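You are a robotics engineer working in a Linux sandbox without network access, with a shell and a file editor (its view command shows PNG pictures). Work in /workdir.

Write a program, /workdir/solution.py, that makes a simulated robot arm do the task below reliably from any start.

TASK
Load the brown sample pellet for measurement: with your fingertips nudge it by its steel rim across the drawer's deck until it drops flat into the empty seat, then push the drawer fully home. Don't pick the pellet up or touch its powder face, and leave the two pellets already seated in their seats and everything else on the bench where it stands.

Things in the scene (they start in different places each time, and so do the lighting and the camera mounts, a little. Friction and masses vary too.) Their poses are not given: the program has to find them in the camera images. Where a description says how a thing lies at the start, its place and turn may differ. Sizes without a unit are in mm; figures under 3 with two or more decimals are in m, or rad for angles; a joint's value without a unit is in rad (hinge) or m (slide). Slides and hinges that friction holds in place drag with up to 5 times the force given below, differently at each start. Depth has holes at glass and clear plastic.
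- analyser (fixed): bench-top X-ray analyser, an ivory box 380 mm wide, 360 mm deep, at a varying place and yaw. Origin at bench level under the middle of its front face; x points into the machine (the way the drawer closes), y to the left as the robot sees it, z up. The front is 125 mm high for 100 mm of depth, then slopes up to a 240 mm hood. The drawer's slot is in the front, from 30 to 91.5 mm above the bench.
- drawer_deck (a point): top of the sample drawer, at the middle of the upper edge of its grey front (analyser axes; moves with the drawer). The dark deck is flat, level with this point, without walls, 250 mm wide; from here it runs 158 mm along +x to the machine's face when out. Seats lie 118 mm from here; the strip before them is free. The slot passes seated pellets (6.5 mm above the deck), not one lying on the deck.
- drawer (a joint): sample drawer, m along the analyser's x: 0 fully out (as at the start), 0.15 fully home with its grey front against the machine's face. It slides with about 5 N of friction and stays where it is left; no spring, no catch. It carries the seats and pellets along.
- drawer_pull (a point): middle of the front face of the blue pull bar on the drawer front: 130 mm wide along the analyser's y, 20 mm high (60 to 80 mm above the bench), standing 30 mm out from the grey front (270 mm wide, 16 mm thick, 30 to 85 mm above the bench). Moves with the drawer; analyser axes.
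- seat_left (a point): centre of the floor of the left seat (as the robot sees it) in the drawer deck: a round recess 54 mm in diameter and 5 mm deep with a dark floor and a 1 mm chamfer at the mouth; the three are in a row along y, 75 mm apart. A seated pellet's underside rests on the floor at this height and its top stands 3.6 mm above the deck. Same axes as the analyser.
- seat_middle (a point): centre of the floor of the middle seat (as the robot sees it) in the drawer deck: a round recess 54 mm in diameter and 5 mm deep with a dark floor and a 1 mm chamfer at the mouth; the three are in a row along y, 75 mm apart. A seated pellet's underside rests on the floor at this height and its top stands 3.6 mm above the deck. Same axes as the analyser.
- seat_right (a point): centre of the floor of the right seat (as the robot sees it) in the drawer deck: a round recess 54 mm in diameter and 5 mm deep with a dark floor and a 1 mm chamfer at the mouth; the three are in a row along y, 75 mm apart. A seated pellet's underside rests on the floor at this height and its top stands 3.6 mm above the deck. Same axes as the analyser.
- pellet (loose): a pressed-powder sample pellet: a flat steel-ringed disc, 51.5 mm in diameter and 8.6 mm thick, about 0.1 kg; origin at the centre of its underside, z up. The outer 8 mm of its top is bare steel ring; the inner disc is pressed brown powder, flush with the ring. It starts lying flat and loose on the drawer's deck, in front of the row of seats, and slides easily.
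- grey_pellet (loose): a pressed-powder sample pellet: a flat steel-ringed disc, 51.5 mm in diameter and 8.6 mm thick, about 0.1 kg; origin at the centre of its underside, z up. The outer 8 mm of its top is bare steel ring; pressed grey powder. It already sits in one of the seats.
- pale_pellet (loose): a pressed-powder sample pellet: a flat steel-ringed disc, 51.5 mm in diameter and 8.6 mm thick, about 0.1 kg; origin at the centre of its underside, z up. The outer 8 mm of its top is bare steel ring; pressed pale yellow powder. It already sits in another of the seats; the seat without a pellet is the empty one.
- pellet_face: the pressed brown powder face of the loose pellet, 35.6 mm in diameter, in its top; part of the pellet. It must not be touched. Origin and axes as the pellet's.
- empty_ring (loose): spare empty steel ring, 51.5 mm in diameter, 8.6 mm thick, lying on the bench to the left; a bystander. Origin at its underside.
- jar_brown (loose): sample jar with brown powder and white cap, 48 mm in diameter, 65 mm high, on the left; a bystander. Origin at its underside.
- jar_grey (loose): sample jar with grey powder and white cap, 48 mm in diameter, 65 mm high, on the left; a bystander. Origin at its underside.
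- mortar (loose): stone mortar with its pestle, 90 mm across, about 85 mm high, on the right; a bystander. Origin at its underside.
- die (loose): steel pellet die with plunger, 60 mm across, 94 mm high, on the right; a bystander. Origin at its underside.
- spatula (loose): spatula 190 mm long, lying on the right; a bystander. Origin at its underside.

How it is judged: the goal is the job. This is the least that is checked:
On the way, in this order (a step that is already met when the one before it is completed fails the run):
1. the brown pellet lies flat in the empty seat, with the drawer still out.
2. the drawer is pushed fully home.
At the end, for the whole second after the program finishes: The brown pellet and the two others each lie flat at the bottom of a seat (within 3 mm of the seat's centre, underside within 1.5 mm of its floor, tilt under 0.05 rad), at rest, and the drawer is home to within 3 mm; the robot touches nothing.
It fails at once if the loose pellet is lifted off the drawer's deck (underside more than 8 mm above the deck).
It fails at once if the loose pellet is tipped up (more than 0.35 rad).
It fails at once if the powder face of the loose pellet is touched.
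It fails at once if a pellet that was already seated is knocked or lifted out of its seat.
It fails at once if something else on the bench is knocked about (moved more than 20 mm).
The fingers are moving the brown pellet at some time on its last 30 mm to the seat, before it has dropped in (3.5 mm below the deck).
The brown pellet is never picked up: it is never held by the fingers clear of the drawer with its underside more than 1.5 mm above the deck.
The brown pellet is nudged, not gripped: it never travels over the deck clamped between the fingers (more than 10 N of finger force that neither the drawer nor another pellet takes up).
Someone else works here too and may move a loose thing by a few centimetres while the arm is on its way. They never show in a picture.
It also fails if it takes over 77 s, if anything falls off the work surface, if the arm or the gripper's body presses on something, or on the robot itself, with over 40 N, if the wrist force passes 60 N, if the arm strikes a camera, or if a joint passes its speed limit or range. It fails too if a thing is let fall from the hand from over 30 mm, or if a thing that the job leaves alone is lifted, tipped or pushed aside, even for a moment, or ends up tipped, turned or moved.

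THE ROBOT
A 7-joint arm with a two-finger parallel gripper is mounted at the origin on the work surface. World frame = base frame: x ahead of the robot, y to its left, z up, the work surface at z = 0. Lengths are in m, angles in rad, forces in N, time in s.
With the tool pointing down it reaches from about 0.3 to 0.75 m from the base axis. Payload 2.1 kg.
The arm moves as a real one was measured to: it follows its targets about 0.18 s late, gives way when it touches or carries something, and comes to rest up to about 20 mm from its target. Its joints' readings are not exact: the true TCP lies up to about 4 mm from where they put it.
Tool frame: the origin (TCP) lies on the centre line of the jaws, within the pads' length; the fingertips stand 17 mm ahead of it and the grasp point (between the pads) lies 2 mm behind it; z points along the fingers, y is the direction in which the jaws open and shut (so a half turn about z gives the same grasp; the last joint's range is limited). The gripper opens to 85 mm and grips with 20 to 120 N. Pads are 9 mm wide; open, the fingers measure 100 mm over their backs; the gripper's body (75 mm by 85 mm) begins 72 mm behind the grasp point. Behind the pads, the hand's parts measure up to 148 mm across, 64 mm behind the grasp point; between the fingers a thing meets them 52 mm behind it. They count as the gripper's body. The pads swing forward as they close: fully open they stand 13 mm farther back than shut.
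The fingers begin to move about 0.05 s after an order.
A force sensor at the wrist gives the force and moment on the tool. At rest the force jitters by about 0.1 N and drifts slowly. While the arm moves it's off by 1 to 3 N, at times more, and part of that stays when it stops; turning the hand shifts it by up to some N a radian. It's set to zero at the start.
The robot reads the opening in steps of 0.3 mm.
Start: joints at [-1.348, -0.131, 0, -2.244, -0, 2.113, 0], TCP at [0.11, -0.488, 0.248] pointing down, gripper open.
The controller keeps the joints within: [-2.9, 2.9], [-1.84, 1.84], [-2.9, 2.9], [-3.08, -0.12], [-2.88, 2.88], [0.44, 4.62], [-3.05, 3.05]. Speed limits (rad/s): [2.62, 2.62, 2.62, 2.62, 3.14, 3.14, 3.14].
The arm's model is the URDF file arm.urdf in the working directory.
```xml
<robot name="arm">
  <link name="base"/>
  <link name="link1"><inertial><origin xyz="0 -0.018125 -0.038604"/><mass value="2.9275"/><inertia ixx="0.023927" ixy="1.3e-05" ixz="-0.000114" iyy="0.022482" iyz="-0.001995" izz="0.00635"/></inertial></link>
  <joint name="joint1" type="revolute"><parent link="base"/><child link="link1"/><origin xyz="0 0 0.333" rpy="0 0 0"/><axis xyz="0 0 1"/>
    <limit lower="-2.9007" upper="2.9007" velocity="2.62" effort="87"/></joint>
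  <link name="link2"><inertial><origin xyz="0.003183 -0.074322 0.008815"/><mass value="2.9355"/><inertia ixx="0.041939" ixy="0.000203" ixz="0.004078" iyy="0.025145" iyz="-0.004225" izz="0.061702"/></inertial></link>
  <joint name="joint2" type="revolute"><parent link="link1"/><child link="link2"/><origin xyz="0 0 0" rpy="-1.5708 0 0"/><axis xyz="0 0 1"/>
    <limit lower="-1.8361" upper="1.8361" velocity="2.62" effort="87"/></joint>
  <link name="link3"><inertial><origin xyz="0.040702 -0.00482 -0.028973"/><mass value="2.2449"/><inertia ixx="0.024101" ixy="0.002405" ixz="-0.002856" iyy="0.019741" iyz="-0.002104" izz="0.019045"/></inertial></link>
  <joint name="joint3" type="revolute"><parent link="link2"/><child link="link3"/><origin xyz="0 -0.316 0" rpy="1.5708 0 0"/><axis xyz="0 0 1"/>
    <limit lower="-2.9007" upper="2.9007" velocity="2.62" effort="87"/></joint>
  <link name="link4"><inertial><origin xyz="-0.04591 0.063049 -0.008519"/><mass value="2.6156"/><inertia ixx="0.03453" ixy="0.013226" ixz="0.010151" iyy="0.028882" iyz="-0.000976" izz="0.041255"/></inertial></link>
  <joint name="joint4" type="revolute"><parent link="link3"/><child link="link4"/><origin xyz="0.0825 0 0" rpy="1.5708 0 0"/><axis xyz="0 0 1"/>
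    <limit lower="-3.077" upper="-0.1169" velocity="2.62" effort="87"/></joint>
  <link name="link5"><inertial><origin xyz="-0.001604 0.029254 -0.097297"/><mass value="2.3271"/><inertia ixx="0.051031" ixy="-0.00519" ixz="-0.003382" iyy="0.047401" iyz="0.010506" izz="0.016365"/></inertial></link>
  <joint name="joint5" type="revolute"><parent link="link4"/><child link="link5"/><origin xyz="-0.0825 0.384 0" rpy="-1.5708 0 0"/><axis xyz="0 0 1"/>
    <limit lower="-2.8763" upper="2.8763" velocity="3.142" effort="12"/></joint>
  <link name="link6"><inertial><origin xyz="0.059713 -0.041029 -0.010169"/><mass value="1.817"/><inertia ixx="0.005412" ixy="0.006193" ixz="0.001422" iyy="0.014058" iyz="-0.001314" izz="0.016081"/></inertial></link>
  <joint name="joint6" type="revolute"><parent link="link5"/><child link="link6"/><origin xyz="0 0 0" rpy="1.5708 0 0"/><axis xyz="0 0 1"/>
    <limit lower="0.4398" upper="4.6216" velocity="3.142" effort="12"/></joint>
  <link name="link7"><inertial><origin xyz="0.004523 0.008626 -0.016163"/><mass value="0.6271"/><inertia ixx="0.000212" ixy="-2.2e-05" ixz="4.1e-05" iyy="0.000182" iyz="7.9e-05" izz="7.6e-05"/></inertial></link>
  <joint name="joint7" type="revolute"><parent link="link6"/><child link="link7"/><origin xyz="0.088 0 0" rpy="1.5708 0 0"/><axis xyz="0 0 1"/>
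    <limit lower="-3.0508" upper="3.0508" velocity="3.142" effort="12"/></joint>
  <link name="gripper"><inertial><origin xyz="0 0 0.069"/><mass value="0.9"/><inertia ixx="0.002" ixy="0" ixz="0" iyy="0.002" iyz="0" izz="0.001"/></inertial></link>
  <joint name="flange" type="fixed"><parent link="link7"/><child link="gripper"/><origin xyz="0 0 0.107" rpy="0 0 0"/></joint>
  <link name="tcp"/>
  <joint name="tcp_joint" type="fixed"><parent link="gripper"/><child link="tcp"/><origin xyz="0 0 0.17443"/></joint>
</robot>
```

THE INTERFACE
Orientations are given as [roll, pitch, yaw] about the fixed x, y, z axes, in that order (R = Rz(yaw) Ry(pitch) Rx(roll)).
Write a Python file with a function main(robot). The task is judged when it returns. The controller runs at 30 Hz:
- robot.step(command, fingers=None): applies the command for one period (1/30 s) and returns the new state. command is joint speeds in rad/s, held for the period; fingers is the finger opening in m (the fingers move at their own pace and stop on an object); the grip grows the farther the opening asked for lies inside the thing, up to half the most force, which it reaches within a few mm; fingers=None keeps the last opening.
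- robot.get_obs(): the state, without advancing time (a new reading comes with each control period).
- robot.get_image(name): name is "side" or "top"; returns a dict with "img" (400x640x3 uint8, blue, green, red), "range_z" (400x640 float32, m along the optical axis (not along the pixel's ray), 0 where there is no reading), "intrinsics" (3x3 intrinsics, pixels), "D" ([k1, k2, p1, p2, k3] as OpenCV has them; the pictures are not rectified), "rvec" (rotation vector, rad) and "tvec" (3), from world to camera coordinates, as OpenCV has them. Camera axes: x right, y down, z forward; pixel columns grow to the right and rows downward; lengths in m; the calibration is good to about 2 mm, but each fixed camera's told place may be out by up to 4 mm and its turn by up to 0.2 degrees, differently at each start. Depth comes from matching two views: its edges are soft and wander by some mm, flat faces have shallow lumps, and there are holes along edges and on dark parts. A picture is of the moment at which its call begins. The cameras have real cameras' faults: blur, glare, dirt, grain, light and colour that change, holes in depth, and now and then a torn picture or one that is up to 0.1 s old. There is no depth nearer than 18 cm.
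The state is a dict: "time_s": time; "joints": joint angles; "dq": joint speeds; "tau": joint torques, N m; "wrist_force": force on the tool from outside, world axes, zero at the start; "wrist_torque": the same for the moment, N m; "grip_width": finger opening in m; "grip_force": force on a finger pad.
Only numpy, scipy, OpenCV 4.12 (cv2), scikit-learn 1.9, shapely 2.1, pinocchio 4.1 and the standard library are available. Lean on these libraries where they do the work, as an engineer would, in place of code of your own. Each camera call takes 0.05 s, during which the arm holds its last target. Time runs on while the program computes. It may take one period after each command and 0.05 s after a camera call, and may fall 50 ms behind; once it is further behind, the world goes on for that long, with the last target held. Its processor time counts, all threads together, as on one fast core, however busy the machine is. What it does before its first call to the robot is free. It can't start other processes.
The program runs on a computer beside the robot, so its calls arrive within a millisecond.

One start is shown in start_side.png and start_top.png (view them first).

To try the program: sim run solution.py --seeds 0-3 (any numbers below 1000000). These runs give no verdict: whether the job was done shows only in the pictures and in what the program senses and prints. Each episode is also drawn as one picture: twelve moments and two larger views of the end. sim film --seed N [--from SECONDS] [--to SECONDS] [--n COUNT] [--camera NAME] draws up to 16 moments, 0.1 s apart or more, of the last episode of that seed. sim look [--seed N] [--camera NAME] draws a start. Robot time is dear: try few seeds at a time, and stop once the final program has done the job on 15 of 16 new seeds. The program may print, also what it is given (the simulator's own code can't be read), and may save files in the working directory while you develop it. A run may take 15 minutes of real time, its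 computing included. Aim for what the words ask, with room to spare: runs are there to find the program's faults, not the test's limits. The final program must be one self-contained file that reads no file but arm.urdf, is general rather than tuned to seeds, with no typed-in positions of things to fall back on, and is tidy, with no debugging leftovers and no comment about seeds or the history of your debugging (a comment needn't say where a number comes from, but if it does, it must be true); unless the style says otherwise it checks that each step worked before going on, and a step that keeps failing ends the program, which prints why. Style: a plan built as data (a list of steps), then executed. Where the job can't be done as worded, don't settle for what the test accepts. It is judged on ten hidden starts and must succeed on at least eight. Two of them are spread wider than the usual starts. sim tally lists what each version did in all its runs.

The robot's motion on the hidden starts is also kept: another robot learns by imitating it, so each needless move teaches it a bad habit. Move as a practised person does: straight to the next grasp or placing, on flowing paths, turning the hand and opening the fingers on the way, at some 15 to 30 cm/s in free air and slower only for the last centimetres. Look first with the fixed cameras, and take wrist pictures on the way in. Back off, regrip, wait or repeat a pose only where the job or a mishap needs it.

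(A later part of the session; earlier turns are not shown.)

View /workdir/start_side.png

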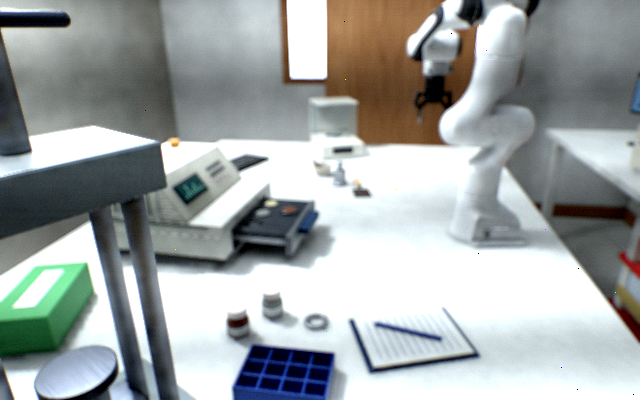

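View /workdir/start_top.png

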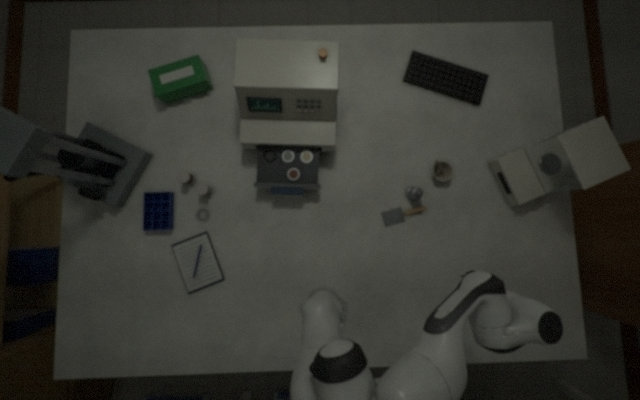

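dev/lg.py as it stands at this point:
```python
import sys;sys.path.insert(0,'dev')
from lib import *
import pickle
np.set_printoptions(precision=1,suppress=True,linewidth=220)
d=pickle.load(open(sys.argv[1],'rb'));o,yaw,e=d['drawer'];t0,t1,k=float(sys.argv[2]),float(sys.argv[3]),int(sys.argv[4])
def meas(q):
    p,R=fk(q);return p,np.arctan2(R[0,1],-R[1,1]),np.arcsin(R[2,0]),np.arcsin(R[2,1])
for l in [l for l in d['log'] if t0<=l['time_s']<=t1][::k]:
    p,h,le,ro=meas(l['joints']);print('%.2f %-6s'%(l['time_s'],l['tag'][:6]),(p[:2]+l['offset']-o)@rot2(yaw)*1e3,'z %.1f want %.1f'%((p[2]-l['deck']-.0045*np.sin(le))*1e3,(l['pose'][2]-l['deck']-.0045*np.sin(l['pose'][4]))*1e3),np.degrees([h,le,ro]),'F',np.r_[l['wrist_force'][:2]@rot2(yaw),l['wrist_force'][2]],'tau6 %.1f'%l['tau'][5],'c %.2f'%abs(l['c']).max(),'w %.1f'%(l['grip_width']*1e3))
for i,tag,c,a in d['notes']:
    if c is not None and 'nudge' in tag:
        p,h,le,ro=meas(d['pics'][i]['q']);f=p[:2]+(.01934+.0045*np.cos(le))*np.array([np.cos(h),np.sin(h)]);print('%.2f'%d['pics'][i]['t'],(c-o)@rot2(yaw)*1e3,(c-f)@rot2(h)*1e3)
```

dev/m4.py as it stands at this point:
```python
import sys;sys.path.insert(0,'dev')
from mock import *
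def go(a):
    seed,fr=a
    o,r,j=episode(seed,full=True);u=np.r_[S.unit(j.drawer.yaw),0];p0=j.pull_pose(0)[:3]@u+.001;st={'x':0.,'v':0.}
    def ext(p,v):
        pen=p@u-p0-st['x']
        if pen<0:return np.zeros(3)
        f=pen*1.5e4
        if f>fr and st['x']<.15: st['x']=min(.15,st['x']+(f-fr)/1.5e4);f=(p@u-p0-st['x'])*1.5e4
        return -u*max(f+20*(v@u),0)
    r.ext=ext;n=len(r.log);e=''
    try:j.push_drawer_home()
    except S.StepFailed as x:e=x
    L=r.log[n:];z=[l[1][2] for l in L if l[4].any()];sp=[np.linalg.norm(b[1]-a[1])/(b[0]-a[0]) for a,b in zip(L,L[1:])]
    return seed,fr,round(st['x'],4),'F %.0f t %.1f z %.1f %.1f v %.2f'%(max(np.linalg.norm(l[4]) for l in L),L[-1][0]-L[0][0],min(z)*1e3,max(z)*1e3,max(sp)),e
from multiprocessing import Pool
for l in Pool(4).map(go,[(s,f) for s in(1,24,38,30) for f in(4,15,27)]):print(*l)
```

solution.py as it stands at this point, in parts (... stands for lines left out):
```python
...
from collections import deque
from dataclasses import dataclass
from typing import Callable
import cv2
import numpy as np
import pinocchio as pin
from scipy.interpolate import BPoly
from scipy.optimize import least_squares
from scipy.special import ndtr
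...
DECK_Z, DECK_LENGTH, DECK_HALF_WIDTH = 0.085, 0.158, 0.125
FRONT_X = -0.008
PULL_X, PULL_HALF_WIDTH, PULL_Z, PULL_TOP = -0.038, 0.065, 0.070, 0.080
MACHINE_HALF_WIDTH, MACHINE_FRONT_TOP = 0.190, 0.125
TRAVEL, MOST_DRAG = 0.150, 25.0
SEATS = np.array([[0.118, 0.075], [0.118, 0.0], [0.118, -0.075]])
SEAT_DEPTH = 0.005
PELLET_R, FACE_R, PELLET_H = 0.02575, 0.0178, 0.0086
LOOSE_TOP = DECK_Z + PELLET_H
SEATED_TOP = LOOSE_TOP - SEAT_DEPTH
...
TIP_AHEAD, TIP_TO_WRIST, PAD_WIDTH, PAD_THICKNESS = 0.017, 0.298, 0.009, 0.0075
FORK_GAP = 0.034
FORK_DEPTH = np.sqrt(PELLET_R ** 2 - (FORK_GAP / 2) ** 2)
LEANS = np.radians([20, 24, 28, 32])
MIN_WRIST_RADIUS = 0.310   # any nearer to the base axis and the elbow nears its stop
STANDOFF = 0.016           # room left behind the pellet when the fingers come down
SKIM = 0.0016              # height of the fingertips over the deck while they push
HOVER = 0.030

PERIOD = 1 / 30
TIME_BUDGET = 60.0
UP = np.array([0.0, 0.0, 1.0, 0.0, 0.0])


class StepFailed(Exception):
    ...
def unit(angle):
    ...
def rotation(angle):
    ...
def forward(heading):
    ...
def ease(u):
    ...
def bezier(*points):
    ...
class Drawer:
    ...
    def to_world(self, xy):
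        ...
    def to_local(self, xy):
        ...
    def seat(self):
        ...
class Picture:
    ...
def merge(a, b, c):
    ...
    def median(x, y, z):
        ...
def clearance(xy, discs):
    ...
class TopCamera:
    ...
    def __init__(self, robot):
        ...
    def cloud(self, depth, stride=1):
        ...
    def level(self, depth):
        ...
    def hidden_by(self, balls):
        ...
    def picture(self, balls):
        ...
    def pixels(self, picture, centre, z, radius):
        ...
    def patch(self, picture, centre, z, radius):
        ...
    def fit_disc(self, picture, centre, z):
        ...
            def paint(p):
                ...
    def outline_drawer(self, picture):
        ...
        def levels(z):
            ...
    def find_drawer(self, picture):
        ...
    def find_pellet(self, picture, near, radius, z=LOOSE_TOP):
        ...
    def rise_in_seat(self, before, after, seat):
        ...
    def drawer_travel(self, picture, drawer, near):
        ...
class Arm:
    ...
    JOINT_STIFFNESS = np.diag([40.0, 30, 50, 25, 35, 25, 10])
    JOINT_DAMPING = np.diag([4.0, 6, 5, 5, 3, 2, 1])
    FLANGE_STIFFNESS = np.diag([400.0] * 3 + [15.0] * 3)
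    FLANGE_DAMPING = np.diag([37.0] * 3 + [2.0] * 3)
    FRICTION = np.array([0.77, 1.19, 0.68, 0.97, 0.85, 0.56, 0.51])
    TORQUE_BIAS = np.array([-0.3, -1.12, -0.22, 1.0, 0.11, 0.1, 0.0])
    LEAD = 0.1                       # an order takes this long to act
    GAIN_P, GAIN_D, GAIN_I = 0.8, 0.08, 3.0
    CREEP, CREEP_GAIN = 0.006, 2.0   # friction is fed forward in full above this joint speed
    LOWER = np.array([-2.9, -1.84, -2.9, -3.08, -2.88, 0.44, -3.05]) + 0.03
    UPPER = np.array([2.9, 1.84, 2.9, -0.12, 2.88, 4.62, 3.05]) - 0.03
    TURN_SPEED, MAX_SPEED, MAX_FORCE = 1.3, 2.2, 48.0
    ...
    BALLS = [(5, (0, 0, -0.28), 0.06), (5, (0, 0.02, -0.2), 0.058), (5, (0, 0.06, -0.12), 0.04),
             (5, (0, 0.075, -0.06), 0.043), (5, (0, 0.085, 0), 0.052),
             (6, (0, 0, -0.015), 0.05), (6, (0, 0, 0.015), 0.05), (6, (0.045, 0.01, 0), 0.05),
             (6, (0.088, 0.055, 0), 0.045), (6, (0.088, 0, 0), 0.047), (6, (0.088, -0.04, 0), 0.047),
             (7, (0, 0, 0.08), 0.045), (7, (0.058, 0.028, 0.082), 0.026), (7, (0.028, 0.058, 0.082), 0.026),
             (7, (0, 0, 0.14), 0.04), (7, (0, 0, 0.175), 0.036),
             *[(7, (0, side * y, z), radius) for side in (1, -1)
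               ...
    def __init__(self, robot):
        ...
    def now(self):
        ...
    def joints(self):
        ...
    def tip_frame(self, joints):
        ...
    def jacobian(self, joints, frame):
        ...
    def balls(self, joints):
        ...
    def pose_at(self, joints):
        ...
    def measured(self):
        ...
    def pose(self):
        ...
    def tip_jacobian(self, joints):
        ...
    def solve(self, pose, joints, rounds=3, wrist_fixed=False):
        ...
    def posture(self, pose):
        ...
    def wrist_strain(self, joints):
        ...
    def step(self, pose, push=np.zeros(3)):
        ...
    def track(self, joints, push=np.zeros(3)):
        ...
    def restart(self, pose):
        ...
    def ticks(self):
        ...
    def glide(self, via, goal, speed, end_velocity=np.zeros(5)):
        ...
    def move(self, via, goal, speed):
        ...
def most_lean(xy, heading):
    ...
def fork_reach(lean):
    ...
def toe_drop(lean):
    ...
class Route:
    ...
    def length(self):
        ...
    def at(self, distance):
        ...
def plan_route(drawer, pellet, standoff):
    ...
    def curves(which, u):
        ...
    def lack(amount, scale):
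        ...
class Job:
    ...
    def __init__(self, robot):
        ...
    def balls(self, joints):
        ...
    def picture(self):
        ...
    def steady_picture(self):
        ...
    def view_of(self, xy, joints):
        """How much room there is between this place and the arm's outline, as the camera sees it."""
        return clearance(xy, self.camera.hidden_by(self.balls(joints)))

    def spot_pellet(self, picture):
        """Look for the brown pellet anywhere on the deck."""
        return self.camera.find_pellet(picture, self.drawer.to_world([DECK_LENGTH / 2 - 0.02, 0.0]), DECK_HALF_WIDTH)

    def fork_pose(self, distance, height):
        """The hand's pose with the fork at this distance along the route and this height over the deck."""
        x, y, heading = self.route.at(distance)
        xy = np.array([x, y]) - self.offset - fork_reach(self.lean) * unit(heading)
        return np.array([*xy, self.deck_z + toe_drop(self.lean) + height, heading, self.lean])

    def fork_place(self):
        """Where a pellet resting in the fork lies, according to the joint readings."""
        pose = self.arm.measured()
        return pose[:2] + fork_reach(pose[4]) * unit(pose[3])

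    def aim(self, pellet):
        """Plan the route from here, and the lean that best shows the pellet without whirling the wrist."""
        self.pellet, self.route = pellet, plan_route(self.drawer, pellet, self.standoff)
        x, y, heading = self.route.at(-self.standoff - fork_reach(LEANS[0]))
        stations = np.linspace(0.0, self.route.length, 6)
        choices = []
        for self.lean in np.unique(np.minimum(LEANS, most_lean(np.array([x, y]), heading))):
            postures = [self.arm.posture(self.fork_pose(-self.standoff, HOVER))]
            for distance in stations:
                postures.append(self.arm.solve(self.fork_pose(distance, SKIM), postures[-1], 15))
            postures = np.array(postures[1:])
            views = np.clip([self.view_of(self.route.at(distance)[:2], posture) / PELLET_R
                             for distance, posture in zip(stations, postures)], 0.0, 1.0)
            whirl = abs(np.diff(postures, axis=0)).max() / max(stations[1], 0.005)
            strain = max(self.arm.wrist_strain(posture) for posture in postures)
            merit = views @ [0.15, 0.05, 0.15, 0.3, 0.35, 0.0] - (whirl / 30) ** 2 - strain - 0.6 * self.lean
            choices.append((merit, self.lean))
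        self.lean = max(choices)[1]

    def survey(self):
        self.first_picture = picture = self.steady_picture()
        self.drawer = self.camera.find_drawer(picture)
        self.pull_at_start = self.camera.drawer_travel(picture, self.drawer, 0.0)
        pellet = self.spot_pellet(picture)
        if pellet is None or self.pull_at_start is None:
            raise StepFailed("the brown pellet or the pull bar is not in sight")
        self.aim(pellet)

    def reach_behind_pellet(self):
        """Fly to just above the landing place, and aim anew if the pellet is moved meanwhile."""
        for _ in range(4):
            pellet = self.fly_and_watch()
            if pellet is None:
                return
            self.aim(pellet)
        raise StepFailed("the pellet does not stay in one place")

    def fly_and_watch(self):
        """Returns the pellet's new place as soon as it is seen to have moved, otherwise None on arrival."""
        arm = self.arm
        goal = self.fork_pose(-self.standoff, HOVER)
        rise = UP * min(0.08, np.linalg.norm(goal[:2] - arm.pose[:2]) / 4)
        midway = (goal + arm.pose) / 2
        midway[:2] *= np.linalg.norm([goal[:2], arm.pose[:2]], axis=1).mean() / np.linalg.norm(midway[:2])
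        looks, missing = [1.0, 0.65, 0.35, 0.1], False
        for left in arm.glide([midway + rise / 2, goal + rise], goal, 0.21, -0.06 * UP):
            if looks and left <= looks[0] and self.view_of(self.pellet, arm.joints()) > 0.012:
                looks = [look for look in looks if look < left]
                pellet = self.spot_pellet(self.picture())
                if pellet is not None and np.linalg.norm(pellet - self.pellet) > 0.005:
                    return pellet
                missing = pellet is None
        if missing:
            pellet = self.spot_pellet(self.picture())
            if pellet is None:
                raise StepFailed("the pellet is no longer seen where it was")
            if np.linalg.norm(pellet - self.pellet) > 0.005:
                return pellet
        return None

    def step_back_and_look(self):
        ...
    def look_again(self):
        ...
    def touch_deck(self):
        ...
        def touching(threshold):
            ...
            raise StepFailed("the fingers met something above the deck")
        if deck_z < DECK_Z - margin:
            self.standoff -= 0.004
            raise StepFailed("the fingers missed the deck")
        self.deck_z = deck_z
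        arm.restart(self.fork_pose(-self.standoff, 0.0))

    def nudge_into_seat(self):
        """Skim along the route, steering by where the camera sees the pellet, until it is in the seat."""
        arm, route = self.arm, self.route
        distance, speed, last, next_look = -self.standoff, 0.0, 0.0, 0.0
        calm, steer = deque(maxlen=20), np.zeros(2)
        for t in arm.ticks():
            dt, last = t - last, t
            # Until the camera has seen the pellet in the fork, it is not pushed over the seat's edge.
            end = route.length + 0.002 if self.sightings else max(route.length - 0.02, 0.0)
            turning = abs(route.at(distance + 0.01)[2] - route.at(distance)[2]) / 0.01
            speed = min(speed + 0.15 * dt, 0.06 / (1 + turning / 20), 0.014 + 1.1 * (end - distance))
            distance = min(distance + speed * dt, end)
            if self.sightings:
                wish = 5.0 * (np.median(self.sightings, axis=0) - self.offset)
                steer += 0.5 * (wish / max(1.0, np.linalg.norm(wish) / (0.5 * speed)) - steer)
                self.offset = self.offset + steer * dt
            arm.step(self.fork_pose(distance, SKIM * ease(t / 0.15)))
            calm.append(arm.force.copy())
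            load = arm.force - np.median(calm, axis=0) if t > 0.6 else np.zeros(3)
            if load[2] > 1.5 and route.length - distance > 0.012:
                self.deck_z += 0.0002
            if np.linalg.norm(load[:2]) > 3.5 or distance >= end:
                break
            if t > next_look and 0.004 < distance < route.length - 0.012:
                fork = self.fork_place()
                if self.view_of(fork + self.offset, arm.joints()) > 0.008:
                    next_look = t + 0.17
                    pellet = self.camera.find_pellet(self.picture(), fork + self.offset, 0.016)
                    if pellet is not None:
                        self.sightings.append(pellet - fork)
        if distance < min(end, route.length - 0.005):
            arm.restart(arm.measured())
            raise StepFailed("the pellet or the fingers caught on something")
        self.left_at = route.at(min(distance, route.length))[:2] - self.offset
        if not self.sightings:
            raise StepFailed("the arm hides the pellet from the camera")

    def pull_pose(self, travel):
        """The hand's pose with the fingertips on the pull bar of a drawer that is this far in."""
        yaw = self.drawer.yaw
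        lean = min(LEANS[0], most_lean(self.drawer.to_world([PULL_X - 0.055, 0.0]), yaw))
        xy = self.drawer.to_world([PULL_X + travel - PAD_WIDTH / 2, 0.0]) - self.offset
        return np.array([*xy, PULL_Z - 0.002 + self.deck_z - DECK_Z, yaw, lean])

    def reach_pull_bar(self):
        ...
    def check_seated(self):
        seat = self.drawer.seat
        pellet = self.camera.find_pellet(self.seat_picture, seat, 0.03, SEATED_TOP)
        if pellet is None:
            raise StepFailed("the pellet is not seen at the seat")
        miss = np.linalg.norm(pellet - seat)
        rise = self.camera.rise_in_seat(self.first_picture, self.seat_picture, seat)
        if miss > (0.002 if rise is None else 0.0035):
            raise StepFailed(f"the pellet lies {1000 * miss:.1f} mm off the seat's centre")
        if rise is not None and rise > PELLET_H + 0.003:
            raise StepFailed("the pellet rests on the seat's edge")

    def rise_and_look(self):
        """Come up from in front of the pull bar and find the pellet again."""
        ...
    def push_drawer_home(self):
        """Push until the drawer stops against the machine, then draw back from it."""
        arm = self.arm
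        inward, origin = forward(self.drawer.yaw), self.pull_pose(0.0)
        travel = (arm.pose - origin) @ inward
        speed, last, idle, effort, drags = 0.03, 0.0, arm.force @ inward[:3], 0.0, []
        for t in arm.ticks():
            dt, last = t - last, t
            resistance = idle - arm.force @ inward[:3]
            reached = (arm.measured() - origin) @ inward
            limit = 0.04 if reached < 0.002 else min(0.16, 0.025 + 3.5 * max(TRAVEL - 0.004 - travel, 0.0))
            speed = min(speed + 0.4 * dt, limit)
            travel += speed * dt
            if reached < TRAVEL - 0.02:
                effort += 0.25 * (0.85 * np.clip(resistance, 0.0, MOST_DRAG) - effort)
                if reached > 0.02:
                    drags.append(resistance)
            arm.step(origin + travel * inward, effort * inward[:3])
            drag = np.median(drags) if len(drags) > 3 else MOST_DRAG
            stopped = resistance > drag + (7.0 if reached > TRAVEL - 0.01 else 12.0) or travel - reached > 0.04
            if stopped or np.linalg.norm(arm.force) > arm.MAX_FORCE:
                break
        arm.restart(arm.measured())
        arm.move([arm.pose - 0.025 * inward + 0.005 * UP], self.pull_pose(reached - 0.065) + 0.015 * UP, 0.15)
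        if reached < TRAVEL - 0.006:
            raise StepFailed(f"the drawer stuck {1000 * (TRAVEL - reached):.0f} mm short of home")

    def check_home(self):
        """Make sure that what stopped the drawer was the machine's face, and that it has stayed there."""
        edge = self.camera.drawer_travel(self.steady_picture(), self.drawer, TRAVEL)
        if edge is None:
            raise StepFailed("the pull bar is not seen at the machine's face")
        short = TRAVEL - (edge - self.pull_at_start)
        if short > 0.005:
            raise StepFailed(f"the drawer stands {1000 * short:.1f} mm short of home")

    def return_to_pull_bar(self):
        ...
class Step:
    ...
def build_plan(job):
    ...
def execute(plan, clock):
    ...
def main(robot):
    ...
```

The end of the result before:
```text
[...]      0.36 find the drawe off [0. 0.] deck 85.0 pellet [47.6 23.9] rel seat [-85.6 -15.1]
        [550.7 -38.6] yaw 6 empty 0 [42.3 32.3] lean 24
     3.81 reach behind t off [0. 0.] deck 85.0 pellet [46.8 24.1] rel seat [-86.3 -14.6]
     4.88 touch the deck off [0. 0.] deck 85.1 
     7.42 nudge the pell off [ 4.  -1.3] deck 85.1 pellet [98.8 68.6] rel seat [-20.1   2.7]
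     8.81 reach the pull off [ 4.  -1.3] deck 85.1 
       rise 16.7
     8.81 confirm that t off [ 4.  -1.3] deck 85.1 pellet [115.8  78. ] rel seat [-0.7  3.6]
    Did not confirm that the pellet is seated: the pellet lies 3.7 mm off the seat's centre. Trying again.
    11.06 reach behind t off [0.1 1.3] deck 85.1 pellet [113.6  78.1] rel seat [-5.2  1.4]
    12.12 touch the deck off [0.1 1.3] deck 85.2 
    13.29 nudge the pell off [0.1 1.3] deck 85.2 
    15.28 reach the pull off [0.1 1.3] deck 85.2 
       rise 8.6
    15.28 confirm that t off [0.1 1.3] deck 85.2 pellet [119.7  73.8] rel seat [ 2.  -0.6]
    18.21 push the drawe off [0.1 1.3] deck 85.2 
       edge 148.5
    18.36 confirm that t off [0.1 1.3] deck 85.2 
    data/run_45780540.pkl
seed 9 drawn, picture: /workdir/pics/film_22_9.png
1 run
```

```bash
cd /workdir; cat > dev/t5.py <<'E'
import pickle,glob,numpy as np
np.set_printoptions(precision=1,suppress=True,linewidth=220)
for f in sorted(glob.glob('data/run_*.pkl')):
    L=pickle.load(open(f,'rb'))['log'];k=[i for i,l in enumerate(L) if 'touch' in l['tag']]
    if not k:continue
    k=[i for i in k if i-k[0]<45];F=np.array([l['wrist_force'] for l in L]);b=np.median(F[k[-12:-2],2])
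    n=[i for i,l in enumerate(L) if 'nudge' in l['tag'] and i>k[-1]+18 and i<k[-1]+130];ld=np.array([F[i]-np.median(F[i-19:i+1],0) for i in n])
    print(f[9:-4].rjust(9),'noise %.1f'%(F[k[-20:-3],2]-b).max(),F[k[-1]-3:k[-1]+6,2]-b,'nudge raw max xy %.1f z %.1f'%(np.linalg.norm(ld[:,:2],axis=1).max(),ld[:,2].max()),'deck drift %.1f'%((L[n[-1]]['deck']-L[n[0]]['deck'])*1e3))
E
python3 dev/t5.py
```

```text
 23088019 noise 0.2 [ 0.2  0.  -0.5  3.7  3.7  2.7  1.9 -0.1 -0.3] nudge raw max xy 1.5 z 0.7 deck drift 0.0
 24018734 noise 0.3 [-0.2 -0.   1.4  4.3  3.5  3.5  3.9 -0.1 -0.4] nudge raw max xy 0.9 z 0.9 deck drift 0.0
 25182510 noise 0.4 [-0.5 -0.2  0.4  4.6  3.4  2.3  2.4 -0.6 -0.5] nudge raw max xy 1.5 z 2.1 deck drift 0.0
 30146150 noise 0.3 [-0.1 -0.2 -0.4  5.1  4.   3.9  2.8 -0.3 -0.7] nudge raw max xy 1.4 z 0.6 deck drift 0.0
 37948990 noise 0.3 [-0.1 -0.1 -0.4  2.4  3.6  3.7  3.4 -0.1 -1. ] nudge raw max xy 0.9 z 1.0 deck drift 0.0
 38835536 noise 0.1 [-0.3  0.2 -0.3  2.9  1.8  1.5  1.5 -0.2 -0.1] nudge raw max xy 1.1 z 0.4 deck drift 0.0
 39585990 noise 0.2 [-0.   0.  -0.   3.6  4.4  4.7  1.9 -0.7 -0.4] nudge raw max xy 2.8 z 3.5 deck drift 0.0
 41094809 noise 0.6 [-0.3 -0.4  0.6  4.   3.1  3.1  2.9 -0.1  0.2] nudge raw max xy 1.6 z 1.4 deck drift 0.0
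 42160557 noise 0.2 [-0.  -0.2  0.5  5.   3.7  3.7  2.5 -0.2 -0.4] nudge raw max xy 4.2 z 3.6 deck drift 0.0
 43097705 noise 0.3 [-0.2 -0.2  0.1  4.4  3.6  3.7  2.9 -0.2 -0.1] nudge raw max xy 1.4 z 1.0 deck drift 0.0
 45780540 noise 0.3 [-0.1 -0.2  0.3  4.8  3.6  3.5  2.4 -0.3 -0.5] nudge raw max xy 4.5 z 3.3 deck drift 0.0
  4814182 noise 0.2 [ 0.   0.2 -0.1  3.4  4.   4.1  3.1 -0.2 -0.6] nudge raw max xy 2.0 z 1.8 deck drift 0.0
  5903394 noise 0.4 [-0.1 -0.2  1.7  4.6  4.2  4.2  4.   0.1 -0.6] nudge raw max xy 1.4 z 1.0 deck drift 0.0
 84962401 noise 0.6 [-0.3 -0.5 -0.4  2.9  2.7  3.   2.5 -0.1 -0.2] nudge raw max xy 0.9 z 0.4 deck drift 0.0
 96391489 noise 0.2 [-0.1  0.1  0.1  4.3  5.1  5.1  4.7  0.7  0.1] nudge raw max xy 1.0 z 0.6 deck drift 0.0
```

```bash
cd /workdir; python3 dev/lg.py data/run_39585990.pkl 7.9 8.8 2 | head -16; python3 - <<'E'
s=open('solution.py').read()
def rep(a,b,n=1):
    global s
    assert s.count(a)>=1,a
    s=s.replace(a,b)
def between(a,b,new):
    global s
    i=s.index(a);j=s.index(b,i);s=s[:i]+new+s[j:]
between("    def fork_pose(","    def fork_place",'''    def fork_pose(self, distance, height, lean=None):
        """The hand's pose with the fork at this distance along the route and this height over the deck."""
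        lean = self.lean if lean is None else lean
        x, y, heading = self.route.at(distance)
        xy = np.array([x, y]) - self.offset - fork_reach(lean) * unit(heading)
        return np.array([*xy, self.deck_z + toe_drop(lean) + height, heading, lean])

''')
between("    def aim(","    def survey(",'''    def aim(self, pellet):
        """Plan the route from the pellet's place, and how far to lean the hand on it."""
        self.pellet, self.route = pellet, plan_route(self.drawer, pellet, self.standoff)
        landing = self.fork_pose(-self.standoff, 0.0, LEANS[0])
        self.lean = max(np.unique(np.minimum(LEANS, most_lean(landing[:2], landing[3]))), key=self.lean_merit)

    def lean_merit(self, lean):
        """High for a small lean that shows the pellet, above all near the seat, and is easy on the wrist."""
        stations = np.linspace(0.0, self.route.length, 6)
        joints, postures, views = self.arm.posture(self.fork_pose(-self.standoff, HOVER, lean)), [], []
        for distance in stations:
            joints = self.arm.solve(self.fork_pose(distance, SKIM, lean), joints, 15)
            postures.append(joints)
            views.append(np.clip(self.view_of(self.route.at(distance)[:2], joints) / PELLET_R, 0.0, 1.0))
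        whirl = abs(np.diff(postures, axis=0)).max() / max(stations[1], 0.005)
        strain = max(self.arm.wrist_strain(posture) for posture in postures)
        return np.dot(views, [0.15, 0.05, 0.15, 0.3, 0.35, 0.0]) - (whirl / 30) ** 2 - strain - 0.6 * lean

''')
between("            if t > next_look and 0.004","        if distance < min(end",'''            if t > next_look and 0.004 < distance < route.length - 0.012 and self.sight_pellet():
                next_look = t + 0.17
''')
rep('''    def nudge_into_seat(self):''','''    def sight_pellet(self):
        """Measure the offset from the pellet in the fork. Returns False if the arm is in the way."""
        fork = self.fork_place()
        if self.view_of(fork + self.offset, self.arm.joints()) < 0.008:
            return False
        pellet = self.camera.find_pellet(self.picture(), fork + self.offset, 0.06)
        if pellet is not None:
            self.sightings.append(pellet - fork)
            if len(self.sightings) > 1 and np.linalg.norm(np.median(self.sightings, axis=0)) > 0.016:
                self.sightings.clear()
                raise StepFailed("the pellet is not in the fork")
        return True

    def nudge_into_seat(self):''')
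rep("""            if self.sightings:
                wish""","""            if len(self.sightings) > 1:
                wish""")
rep("end = route.length + 0.002 if self.sightings else","end = route.length + 0.002 if len(self.sightings) > 1 else")
rep("""        if not self.sightings:
            raise""","""        if len(self.sightings) < 2:
            raise""")
rep("""                self.sightings.clear()
""","""                self.sightings.clear()
                self.offset = np.zeros(2)
""")
rep("PULL_Z - 0.002 + self.deck_z","PULL_Z + self.deck_z")
rep("        speed, last, idle, effort, drags = 0.03, 0.0, arm.force @ inward[:3], 0.0, []\n","        idle, unloaded = arm.force @ inward[:3], arm.integral.copy()\n        speed, last, effort, drags = 0.03, 0.0, 0.0, []\n")
rep("        arm.restart(arm.measured())\n        arm.move([arm.pose - 0.025","        arm.restart(arm.measured())\n        arm.integral = unloaded\n        arm.move([arm.pose - 0.025")
rep("""            raise StepFailed("the pellet rests on the seat's edge")
""","""            raise StepFailed("the pellet rests on the seat's edge")
        height = "unmeasured" if rise is None else f"{1000 * rise:.1f} mm"
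        print(f"Pellet seated: {1000 * miss:.1f} mm off centre, height over the seat's floor {height}.")
""")
rep("""mm short of home")

    def check_home""","""mm short of home")
        print(f"Drawer stopped after {1000 * reached:.0f} mm; it dragged with {drag:.0f} N.")

    def check_home""")
rep("""                if pellet is not None and np.linalg.norm(pellet - self.pellet) > 0.005:
""","""                if pellet is not None and np.linalg.norm(pellet - self.pellet) > MOVED:
""")
rep("            if np.linalg.norm(pellet - self.pellet) > 0.005:","            if np.linalg.norm(pellet - self.pellet) > MOVED:")
rep("HOVER = 0.030\n","HOVER = 0.030              # height at which the last look is taken\nMOVED = 0.005              # a pellet seen this far from its old place has been moved\n")
rep("""                return
            self.aim(pellet)
""","""                return
            print(f"The pellet has moved by {1000 * np.linalg.norm(pellet - self.pellet):.0f} mm; aiming anew.")
            self.aim(pellet)
""")
open('solution.py','w').write(s)
E
OMP_NUM_THREADS=1 python3 dev/m4.py | cut -c1-60; sed -n '/the job$/,$p' solution.py; awk 'length>120' solution.py; grep -c . solution.py
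```

```text
7.90 nudge  [85.6 60.3] z 1.9 want 1.6 [17.4 28.   0. ] F [-2.5  0.6  0.9] tau6 3.2 c 0.07 w 33.9
7.97 nudge  [87.  61.2] z 1.9 want 1.6 [17.1 28.   0. ] F [-2.1  0.6  1.6] tau6 3.2 c 0.17 w 33.9
8.03 nudge  [88.7 62.1] z 2.0 want 1.6 [16.9 28.   0. ] F [-1.9  1.4  1.1] tau6 3.3 c 0.09 w 33.9
8.10 nudge  [90.5 63. ] z 2.0 want 1.6 [16.8 28.  -0. ] F [-1.3  1.3  1.9] tau6 3.3 c 0.12 w 33.9
8.17 nudge  [92.2 63.6] z 1.9 want 1.6 [16.7 28.  -0. ] F [-2.7  0.5  2.2] tau6 3.2 c 0.14 w 33.9
8.23 nudge  [93.1 63.9] z 1.8 want 1.6 [16.6 28.  -0. ] F [-3.9  0.4  2.9] tau6 3.1 c 0.21 w 33.9
8.30 nudge  [93.9 64.4] z 2.1 want 1.6 [16.5 28.  -0. ] F [-1.9  1.8  0.4] tau6 2.6 c 0.11 w 33.9
8.37 nudge  [95.4 65. ] z 2.1 want 1.6 [16.5 28.   0. ] F [-1.7  1.5  0.5] tau6 2.3 c 0.06 w 33.9
8.43 nudge  [96.9 65.5] z 1.8 want 1.6 [16.5 28.   0. ] F [-4.8  0.4  4.8] tau6 2.2 c 0.10 w 33.9
8.50 nudge  [97.4 65.6] z 1.9 want 1.6 [16.5 28.   0. ] F [-2.3  0.6  1.7] tau6 2.2 c 0.14 w 33.9
8.57 reach  [98.1 65.9] z 2.0 want 1.6 [16.5 28.   0.1] F [-1.6  0.9  0.3] tau6 2.1 c 0.83 w 33.9
8.63 reach  [98.6 66.2] z 2.0 want 2.1 [16.5 28.   0.1] F [-2.7  0.4  1.6] tau6 2.7 c 0.53 w 33.9
8.70 reach  [98.6 66. ] z 2.1 want 3.0 [16.4 28.   0.1] F [-1.1  1.1  0.2] tau6 3.3 c 1.01 w 33.9
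8.77 reach  [97.9 65.4] z 2.5 want 4.5 [16.2 27.7  0.1] F [-1.1  1.1 -0.5] tau6 3.5 c 1.01 w 33.9
6.87 [73.7 44. ] [1.8 1.3]
7.05 [77.2 51.2] [1.4 2.9]
Drawer stopped after 154 mm; it dragged with 31 N.
Drawer stopped after 154 mm; it dragged with 31 N.
Drawer stopped after 152 mm; it dragged with 7 N.
Drawer stopped after 152 mm; it dragged with 7 N.
Drawer stopped after 153 mm; it dragged with 18 N.
Drawer stopped after 153 mm; it dragged with 31 N.
Drawer stopped after 153 mm; it dragged with 18 N.
Drawer stopped after 152 mm; it dragged with 7 N.
Drawer stopped after 153 mm; it dragged with 18 N.
Drawer stopped after 152 mm; it dragged with 7 N.
Drawer stopped after 153 mm; it dragged with 19 N.
Drawer stopped after 154 mm; it dragged with 30 N.
1 4 0.15 F 18 t 3.0 z 63.8 71.2 v 0.19 
1 15 0.15 F 28 t 3.2 z 63.7 71.2 v 0.20 
1 27 0.15 F 41 t 3.2 z 61.2 70.9 v 0.24 
24 4 0.15 F 18 t 3.1 z 63.3 71.5 v 0.20 
24 15 0.15 F 29 t 3.2 z 62.6 71.5 v 0.22 
24 27 0.15 F 41 t 3.3 z 59.3 71.0 v 0.23 
38 4 0.15 F 18 t 3.2 z 64.2 71.3 v 0.20 
38 15 0.15 F 29 t 3.3 z 63.2 71.4 v 0.22 
38 27 0.15 F 41 t 3.3 z 61.3 71.0 v 0.23 
30 4 0.15 F 18 t 3.1 z 63.8 71.4 v 0.19 
30 15 0.15 F 29 t 3.3 z 63.1 71.5 v 0.21 
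30 27 0.15 F 42 t 3.4 z 59.5 71.0 v 0.23 
# ---------------------------------------------------------------------------------- the job

class Job:
    """The steps of the job, and what they learn for one another."""

    def __init__(self, robot):
        self.camera = TopCamera(robot)
        self.arm = Arm(robot)
        self.drawer = self.pellet = self.route = self.lean = None
        self.first_picture = self.seat_picture = self.pull_at_start = None
        self.standoff = STANDOFF
        self.deck_z = DECK_Z               # the deck's height according to the joint readings
        self.offset = np.zeros(2)          # where the camera sees the fork, less where the joints put it
        self.sightings = deque(maxlen=3)   # the latest measurements of that offset
        self.left_at = None                # where the joints say that the fork left the pellet

    def balls(self, joints):
        return self.arm.balls(joints) + [*self.offset, 0.0, 0.0]

    def picture(self):
        return self.camera.picture(self.balls(self.arm.joints()))

    def steady_picture(self):
        return merge(self.picture(), self.picture(), self.picture())

    def view_of(self, xy, joints):
        """How much room there is between this place and the arm's outline, as the camera sees it."""
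        return clearance(xy, self.camera.hidden_by(self.balls(joints)))

    def spot_pellet(self, picture):
        """Look for the brown pellet anywhere on the deck."""
        return self.camera.find_pellet(picture, self.drawer.to_world([DECK_LENGTH / 2 - 0.02, 0.0]), DECK_HALF_WIDTH)

    def fork_pose(self, distance, height, lean=None):
        """The hand's pose with the fork at this distance along the route and this height over the deck."""
        lean = self.lean if lean is None else lean
        x, y, heading = self.route.at(distance)
        xy = np.array([x, y]) - self.offset - fork_reach(lean) * unit(heading)
        return np.array([*xy, self.deck_z + toe_drop(lean) + height, heading, lean])

    def fork_place(self):
        """Where a pellet resting in the fork lies, according to the joint readings."""
        pose = self.arm.measured()
        return pose[:2] + fork_reach(pose[4]) * unit(pose[3])

    def aim(self, pellet):
        """Plan the route from the pellet's place, and how far to lean the hand on it."""
        self.pellet, self.route = pellet, plan_route(self.drawer, pellet, self.standoff)
        landing = self.fork_pose(-self.standoff, 0.0, LEANS[0])
        self.lean = max(np.unique(np.minimum(LEANS, most_lean(landing[:2], landing[3]))), key=self.lean_merit)

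    def lean_merit(self, lean):
        """High for a small lean that shows the pellet, above all near the seat, and is easy on the wrist."""
        stations = np.linspace(0.0, self.route.length, 6)
        joints, postures, views = self.arm.posture(self.fork_pose(-self.standoff, HOVER, lean)), [], []
        for distance in stations:
            joints = self.arm.solve(self.fork_pose(distance, SKIM, lean), joints, 15)
            postures.append(joints)
            views.append(np.clip(self.view_of(self.route.at(distance)[:2], joints) / PELLET_R, 0.0, 1.0))
        whirl = abs(np.diff(postures, axis=0)).max() / max(stations[1], 0.005)
        strain = max(self.arm.wrist_strain(posture) for posture in postures)
        return np.dot(views, [0.15, 0.05, 0.15, 0.3, 0.35, 0.0]) - (whirl / 30) ** 2 - strain - 0.6 * lean

    def survey(self):
        self.first_picture = picture = self.steady_picture()
        self.drawer = self.camera.find_drawer(picture)
        self.pull_at_start = self.camera.drawer_travel(picture, self.drawer, 0.0)
        pellet = self.spot_pellet(picture)
        if pellet is None or self.pull_at_start is None:
            raise StepFailed("the brown pellet or the pull bar is not in sight")
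        self.aim(pellet)

    def reach_behind_pellet(self):
        """Fly to just above the landing place, and aim anew if the pellet is moved meanwhile."""
        for _ in range(4):
            pellet = self.fly_and_watch()
            if pellet is None:
                return
            print(f"The pellet has moved by {1000 * np.linalg.norm(pellet - self.pellet):.0f} mm; aiming anew.")
            self.aim(pellet)
        raise StepFailed("the pellet does not stay in one place")

    def fly_and_watch(self):
        """Returns the pellet's new place as soon as it is seen to have moved, otherwise None on arrival."""
        arm = self.arm
        goal = self.fork_pose(-self.standoff, HOVER)
        rise = UP * min(0.08, np.linalg.norm(goal[:2] - arm.pose[:2]) / 4)
        midway = (goal + arm.pose) / 2
        midway[:2] *= np.linalg.norm([goal[:2], arm.pose[:2]], axis=1).mean() / np.linalg.norm(midway[:2])
        looks, missing = [1.0, 0.65, 0.35, 0.1], False
        for left in arm.glide([midway + rise / 2, goal + rise], goal, 0.21, -0.06 * UP):
            if looks and left <= looks[0] and self.view_of(self.pellet, arm.joints()) > 0.012:
                looks = [look for look in looks if look < left]
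                pellet = self.spot_pellet(self.picture())
                if pellet is not None and np.linalg.norm(pellet - self.pellet) > MOVED:
                    return pellet
                missing = pellet is None
        if missing:
            pellet = self.spot_pellet(self.picture())
            if pellet is None:
                raise StepFailed("the pellet is no longer seen where it was")
            if np.linalg.norm(pellet - self.pellet) > MOVED:
                return pellet
        return None

    def step_back_and_look(self):
        """Take the hand out of the camera's way and find the pellet again."""
        arm = self.arm
        back = arm.pose - 0.015 * forward(arm.pose[3])
        aside = back - 0.07 * forward(arm.pose[3])
        aside[2] = DECK_Z + 0.05
        aside[4] = min(LEANS[0], most_lean(aside[:2], aside[3]))
        arm.move([back, back + (aside[2] - back[2]) * UP], aside, 0.15)
        self.look_again()

    def look_again(self):
        """Aim anew; a pellet that lies near where the fork left it also shows how far off the fork was."""
        pellet = self.spot_pellet(self.steady_picture())
        if pellet is None:
            raise StepFailed("the pellet is not to be seen on the deck")
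        if self.left_at is not None and np.linalg.norm(pellet - self.left_at - self.offset) < 0.012:
            self.offset = pellet - self.left_at
            self.sightings.extend([self.offset] * 2)
        self.left_at = None
        self.aim(pellet)

    def touch_deck(self):
        """Lower the fingertips until they feel the deck."""
        arm = self.arm
        expected = self.fork_pose(-self.standoff, 0.0)
        creep, margin, calm = 0.012, 0.006, deque(maxlen=10)

        def touching(threshold):
            calm.append(arm.force[2])
            return arm.force[2] - np.median(calm) > threshold

        if not any(touching(4.0) for _ in arm.glide([], expected + margin * UP, 0.08, -creep * UP)):
            for t in arm.ticks():
                arm.step(expected + (margin - creep * t) * UP)
                if touching(1.3) or creep * t > 2 * margin + 0.003:
                    break
        pose = arm.measured()
        arm.restart(pose)
        deck_z = pose[2] - toe_drop(pose[4])
        if deck_z > DECK_Z + margin:
            self.standoff += 0.006
            raise StepFailed("the fingers met something above the deck")
        if deck_z < DECK_Z - margin:
            self.standoff -= 0.004
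            raise StepFailed("the fingers missed the deck")
        self.deck_z = deck_z
        arm.restart(self.fork_pose(-self.standoff, 0.0))

    def sight_pellet(self):
        """Measure the offset from the pellet in the fork. Returns False if the arm is in the way."""
        fork = self.fork_place()
        if self.view_of(fork + self.offset, self.arm.joints()) < 0.008:
            return False
        pellet = self.camera.find_pellet(self.picture(), fork + self.offset, 0.06)
        if pellet is not None:
            self.sightings.append(pellet - fork)
            if len(self.sightings) > 1 and np.linalg.norm(np.median(self.sightings, axis=0)) > 0.016:
                self.sightings.clear()
                self.offset = np.zeros(2)
                raise StepFailed("the pellet is not in the fork")
        return True

    def nudge_into_seat(self):
        """Skim along the route, steering by where the camera sees the pellet, until it is in the seat."""
        arm, route = self.arm, self.route
        distance, speed, last, next_look = -self.standoff, 0.0, 0.0, 0.0
        calm, steer = deque(maxlen=20), np.zeros(2)
        for t in arm.ticks():
            dt, last = t - last, t
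            # Until the camera has seen the pellet in the fork, it is not pushed over the seat's edge.
            end = route.length + 0.002 if len(self.sightings) > 1 else max(route.length - 0.02, 0.0)
            turning = abs(route.at(distance + 0.01)[2] - route.at(distance)[2]) / 0.01
            speed = min(speed + 0.15 * dt, 0.06 / (1 + turning / 20), 0.014 + 1.1 * (end - distance))
            distance = min(distance + speed * dt, end)
            if len(self.sightings) > 1:
                wish = 5.0 * (np.median(self.sightings, axis=0) - self.offset)
                steer += 0.5 * (wish / max(1.0, np.linalg.norm(wish) / (0.5 * speed)) - steer)
                self.offset = self.offset + steer * dt
            arm.step(self.fork_pose(distance, SKIM * ease(t / 0.15)))
            calm.append(arm.force.copy())
            load = arm.force - np.median(calm, axis=0) if t > 0.6 else np.zeros(3)
            if load[2] > 1.5 and route.length - distance > 0.012:
                self.deck_z += 0.0002
            if np.linalg.norm(load[:2]) > 3.5 or distance >= end:
                break
            if t > next_look and 0.004 < distance < route.length - 0.012 and self.sight_pellet():
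                next_look = t + 0.17
        if distance < min(end, route.length - 0.005):
            arm.restart(arm.measured())
            raise StepFailed("the pellet or the fingers caught on something")
        self.left_at = route.at(min(distance, route.length))[:2] - self.offset
        if len(self.sightings) < 2:
            raise StepFailed("the arm hides the pellet from the camera")

    def pull_pose(self, travel):
        """The hand's pose with the fingertips on the pull bar of a drawer that is this far in."""
        yaw = self.drawer.yaw
        lean = min(LEANS[0], most_lean(self.drawer.to_world([PULL_X - 0.055, 0.0]), yaw))
        xy = self.drawer.to_world([PULL_X + travel - PAD_WIDTH / 2, 0.0]) - self.offset
        return np.array([*xy, PULL_Z + self.deck_z - DECK_Z, yaw, lean])

    def reach_pull_bar(self):
        """Draw back from the pellet and swing down in front of the pull bar, picturing the seats."""
        arm = self.arm
        goal, out = self.pull_pose(-0.012), self.pull_pose(-0.030)
        back = arm.pose - 0.015 * forward(arm.pose[3]) + 0.008 * UP
        high = back - 0.02 * forward(arm.pose[3]) + 0.035 * UP
        looks, pictures = [0.42, 0.28, 0.14], []
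        for left in arm.glide([back, high, out + 0.06 * UP, out + 0.025 * UP], goal, 0.18, 0.03 * forward(goal[3])):
            if looks and left <= looks[0]:
                looks.pop(0)
                pictures.append(self.picture())
        self.seat_picture = merge(*pictures)
        if np.linalg.norm(arm.measured()[:3] - goal[:3]) > 0.012:
            raise StepFailed("the hand did not get in front of the pull bar")

    def check_seated(self):
        seat = self.drawer.seat
        pellet = self.camera.find_pellet(self.seat_picture, seat, 0.03, SEATED_TOP)
        if pellet is None:
            raise StepFailed("the pellet is not seen at the seat")
        miss = np.linalg.norm(pellet - seat)
        rise = self.camera.rise_in_seat(self.first_picture, self.seat_picture, seat)
        if miss > (0.002 if rise is None else 0.0035):
            raise StepFailed(f"the pellet lies {1000 * miss:.1f} mm off the seat's centre")
        if rise is not None and rise > PELLET_H + 0.003:
            raise StepFailed("the pellet rests on the seat's edge")
        height = "unmeasured" if rise is None else f"{1000 * rise:.1f} mm"
        print(f"Pellet seated: {1000 * miss:.1f} mm off centre, height over the seat's floor {height}.")

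    def rise_and_look(self):
        """Come up from in front of the pull bar and find the pellet again."""
        arm = self.arm
        arm.move([arm.pose - 0.01 * forward(arm.pose[3]) + 0.03 * UP], arm.pose + 0.065 * UP, 0.2)
        self.look_again()

    def push_drawer_home(self):
        """Push until the drawer stops against the machine, then draw back from it."""
        arm = self.arm
        inward, origin = forward(self.drawer.yaw), self.pull_pose(0.0)
        travel = (arm.pose - origin) @ inward
        idle, unloaded = arm.force @ inward[:3], arm.integral.copy()
        speed, last, effort, drags = 0.03, 0.0, 0.0, []
        for t in arm.ticks():
            dt, last = t - last, t
            resistance = idle - arm.force @ inward[:3]
            reached = (arm.measured() - origin) @ inward
            limit = 0.04 if reached < 0.002 else min(0.16, 0.025 + 3.5 * max(TRAVEL - 0.004 - travel, 0.0))
            speed = min(speed + 0.4 * dt, limit)
            travel += speed * dt
            if reached < TRAVEL - 0.02:
                effort += 0.25 * (0.85 * np.clip(resistance, 0.0, MOST_DRAG) - effort)
                if reached > 0.02:
                    drags.append(resistance)
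            arm.step(origin + travel * inward, effort * inward[:3])
            drag = np.median(drags) if len(drags) > 3 else MOST_DRAG
            stopped = resistance > drag + (7.0 if reached > TRAVEL - 0.01 else 12.0) or travel - reached > 0.04
            if stopped or np.linalg.norm(arm.force) > arm.MAX_FORCE:
                break
        arm.restart(arm.measured())
        arm.integral = unloaded
        arm.move([arm.pose - 0.025 * inward + 0.005 * UP], self.pull_pose(reached - 0.065) + 0.015 * UP, 0.15)
        if reached < TRAVEL - 0.006:
            raise StepFailed(f"the drawer stuck {1000 * (TRAVEL - reached):.0f} mm short of home")
        print(f"Drawer stopped after {1000 * reached:.0f} mm; it dragged with {drag:.0f} N.")

    def check_home(self):
        """Make sure that what stopped the drawer was the machine's face, and that it has stayed there."""
        edge = self.camera.drawer_travel(self.steady_picture(), self.drawer, TRAVEL)
        if edge is None:
            raise StepFailed("the pull bar is not seen at the machine's face")
        short = TRAVEL - (edge - self.pull_at_start)
        if short > 0.005:
            raise StepFailed(f"the drawer stands {1000 * short:.1f} mm short of home")

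    def return_to_pull_bar(self):
        travel = (self.arm.pose - self.pull_pose(0.0)) @ forward(self.drawer.yaw)
        self.arm.move([], self.pull_pose(travel + 0.045), 0.15)


@dataclass
class Step:
    """An action that raises StepFailed unless it worked, and how to go on if it did not."""
    name: str
    action: Callable
    recovery: Callable = None
    resume_at: str = None
    tries: int = 3


def build_plan(job):
    reach, push = "reach behind the pellet", "push the drawer home"
    return [
        Step("find the drawer and the pellet", job.survey),
        Step(reach, job.reach_behind_pellet, job.step_back_and_look),
        Step("touch the deck", job.touch_deck, job.step_back_and_look, reach),
        Step("nudge the pellet into the seat", job.nudge_into_seat, job.step_back_and_look, reach, tries=4),
        Step("reach the pull bar", job.reach_pull_bar, tries=1),
        Step("confirm that the pellet is seated", job.check_seated, job.rise_and_look, reach),
        Step(push, job.push_drawer_home, job.return_to_pull_bar, tries=2),
        Step("confirm that the drawer is home", job.check_home, job.return_to_pull_bar, push, tries=2),
    ]


def execute(plan, clock):
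    """Run the steps in order; raises StepFailed if one keeps failing or cannot be recovered from."""
    names = [step.name for step in plan]
    failures = dict.fromkeys(names, 0)
    index = 0
    while index < len(plan):
        step = plan[index]
        try:
            step.action()
            index += 1
        except StepFailed as reason:
            failures[step.name] += 1
            if failures[step.name] >= step.tries or clock() > TIME_BUDGET:
                raise StepFailed(f"could not {step.name}: {reason}") from reason
            print(f"Did not {step.name}: {reason}. Trying again.")
            if step.recovery:
                step.recovery()
            index = names.index(step.resume_at or step.name)


def main(robot):
    job = Job(robot)
    try:
        execute(build_plan(job), job.arm.now)
        print("The pellet is seated and the drawer is home.")
    except StepFailed as reason:
        print(f"Gave up: {reason}.")
767
```

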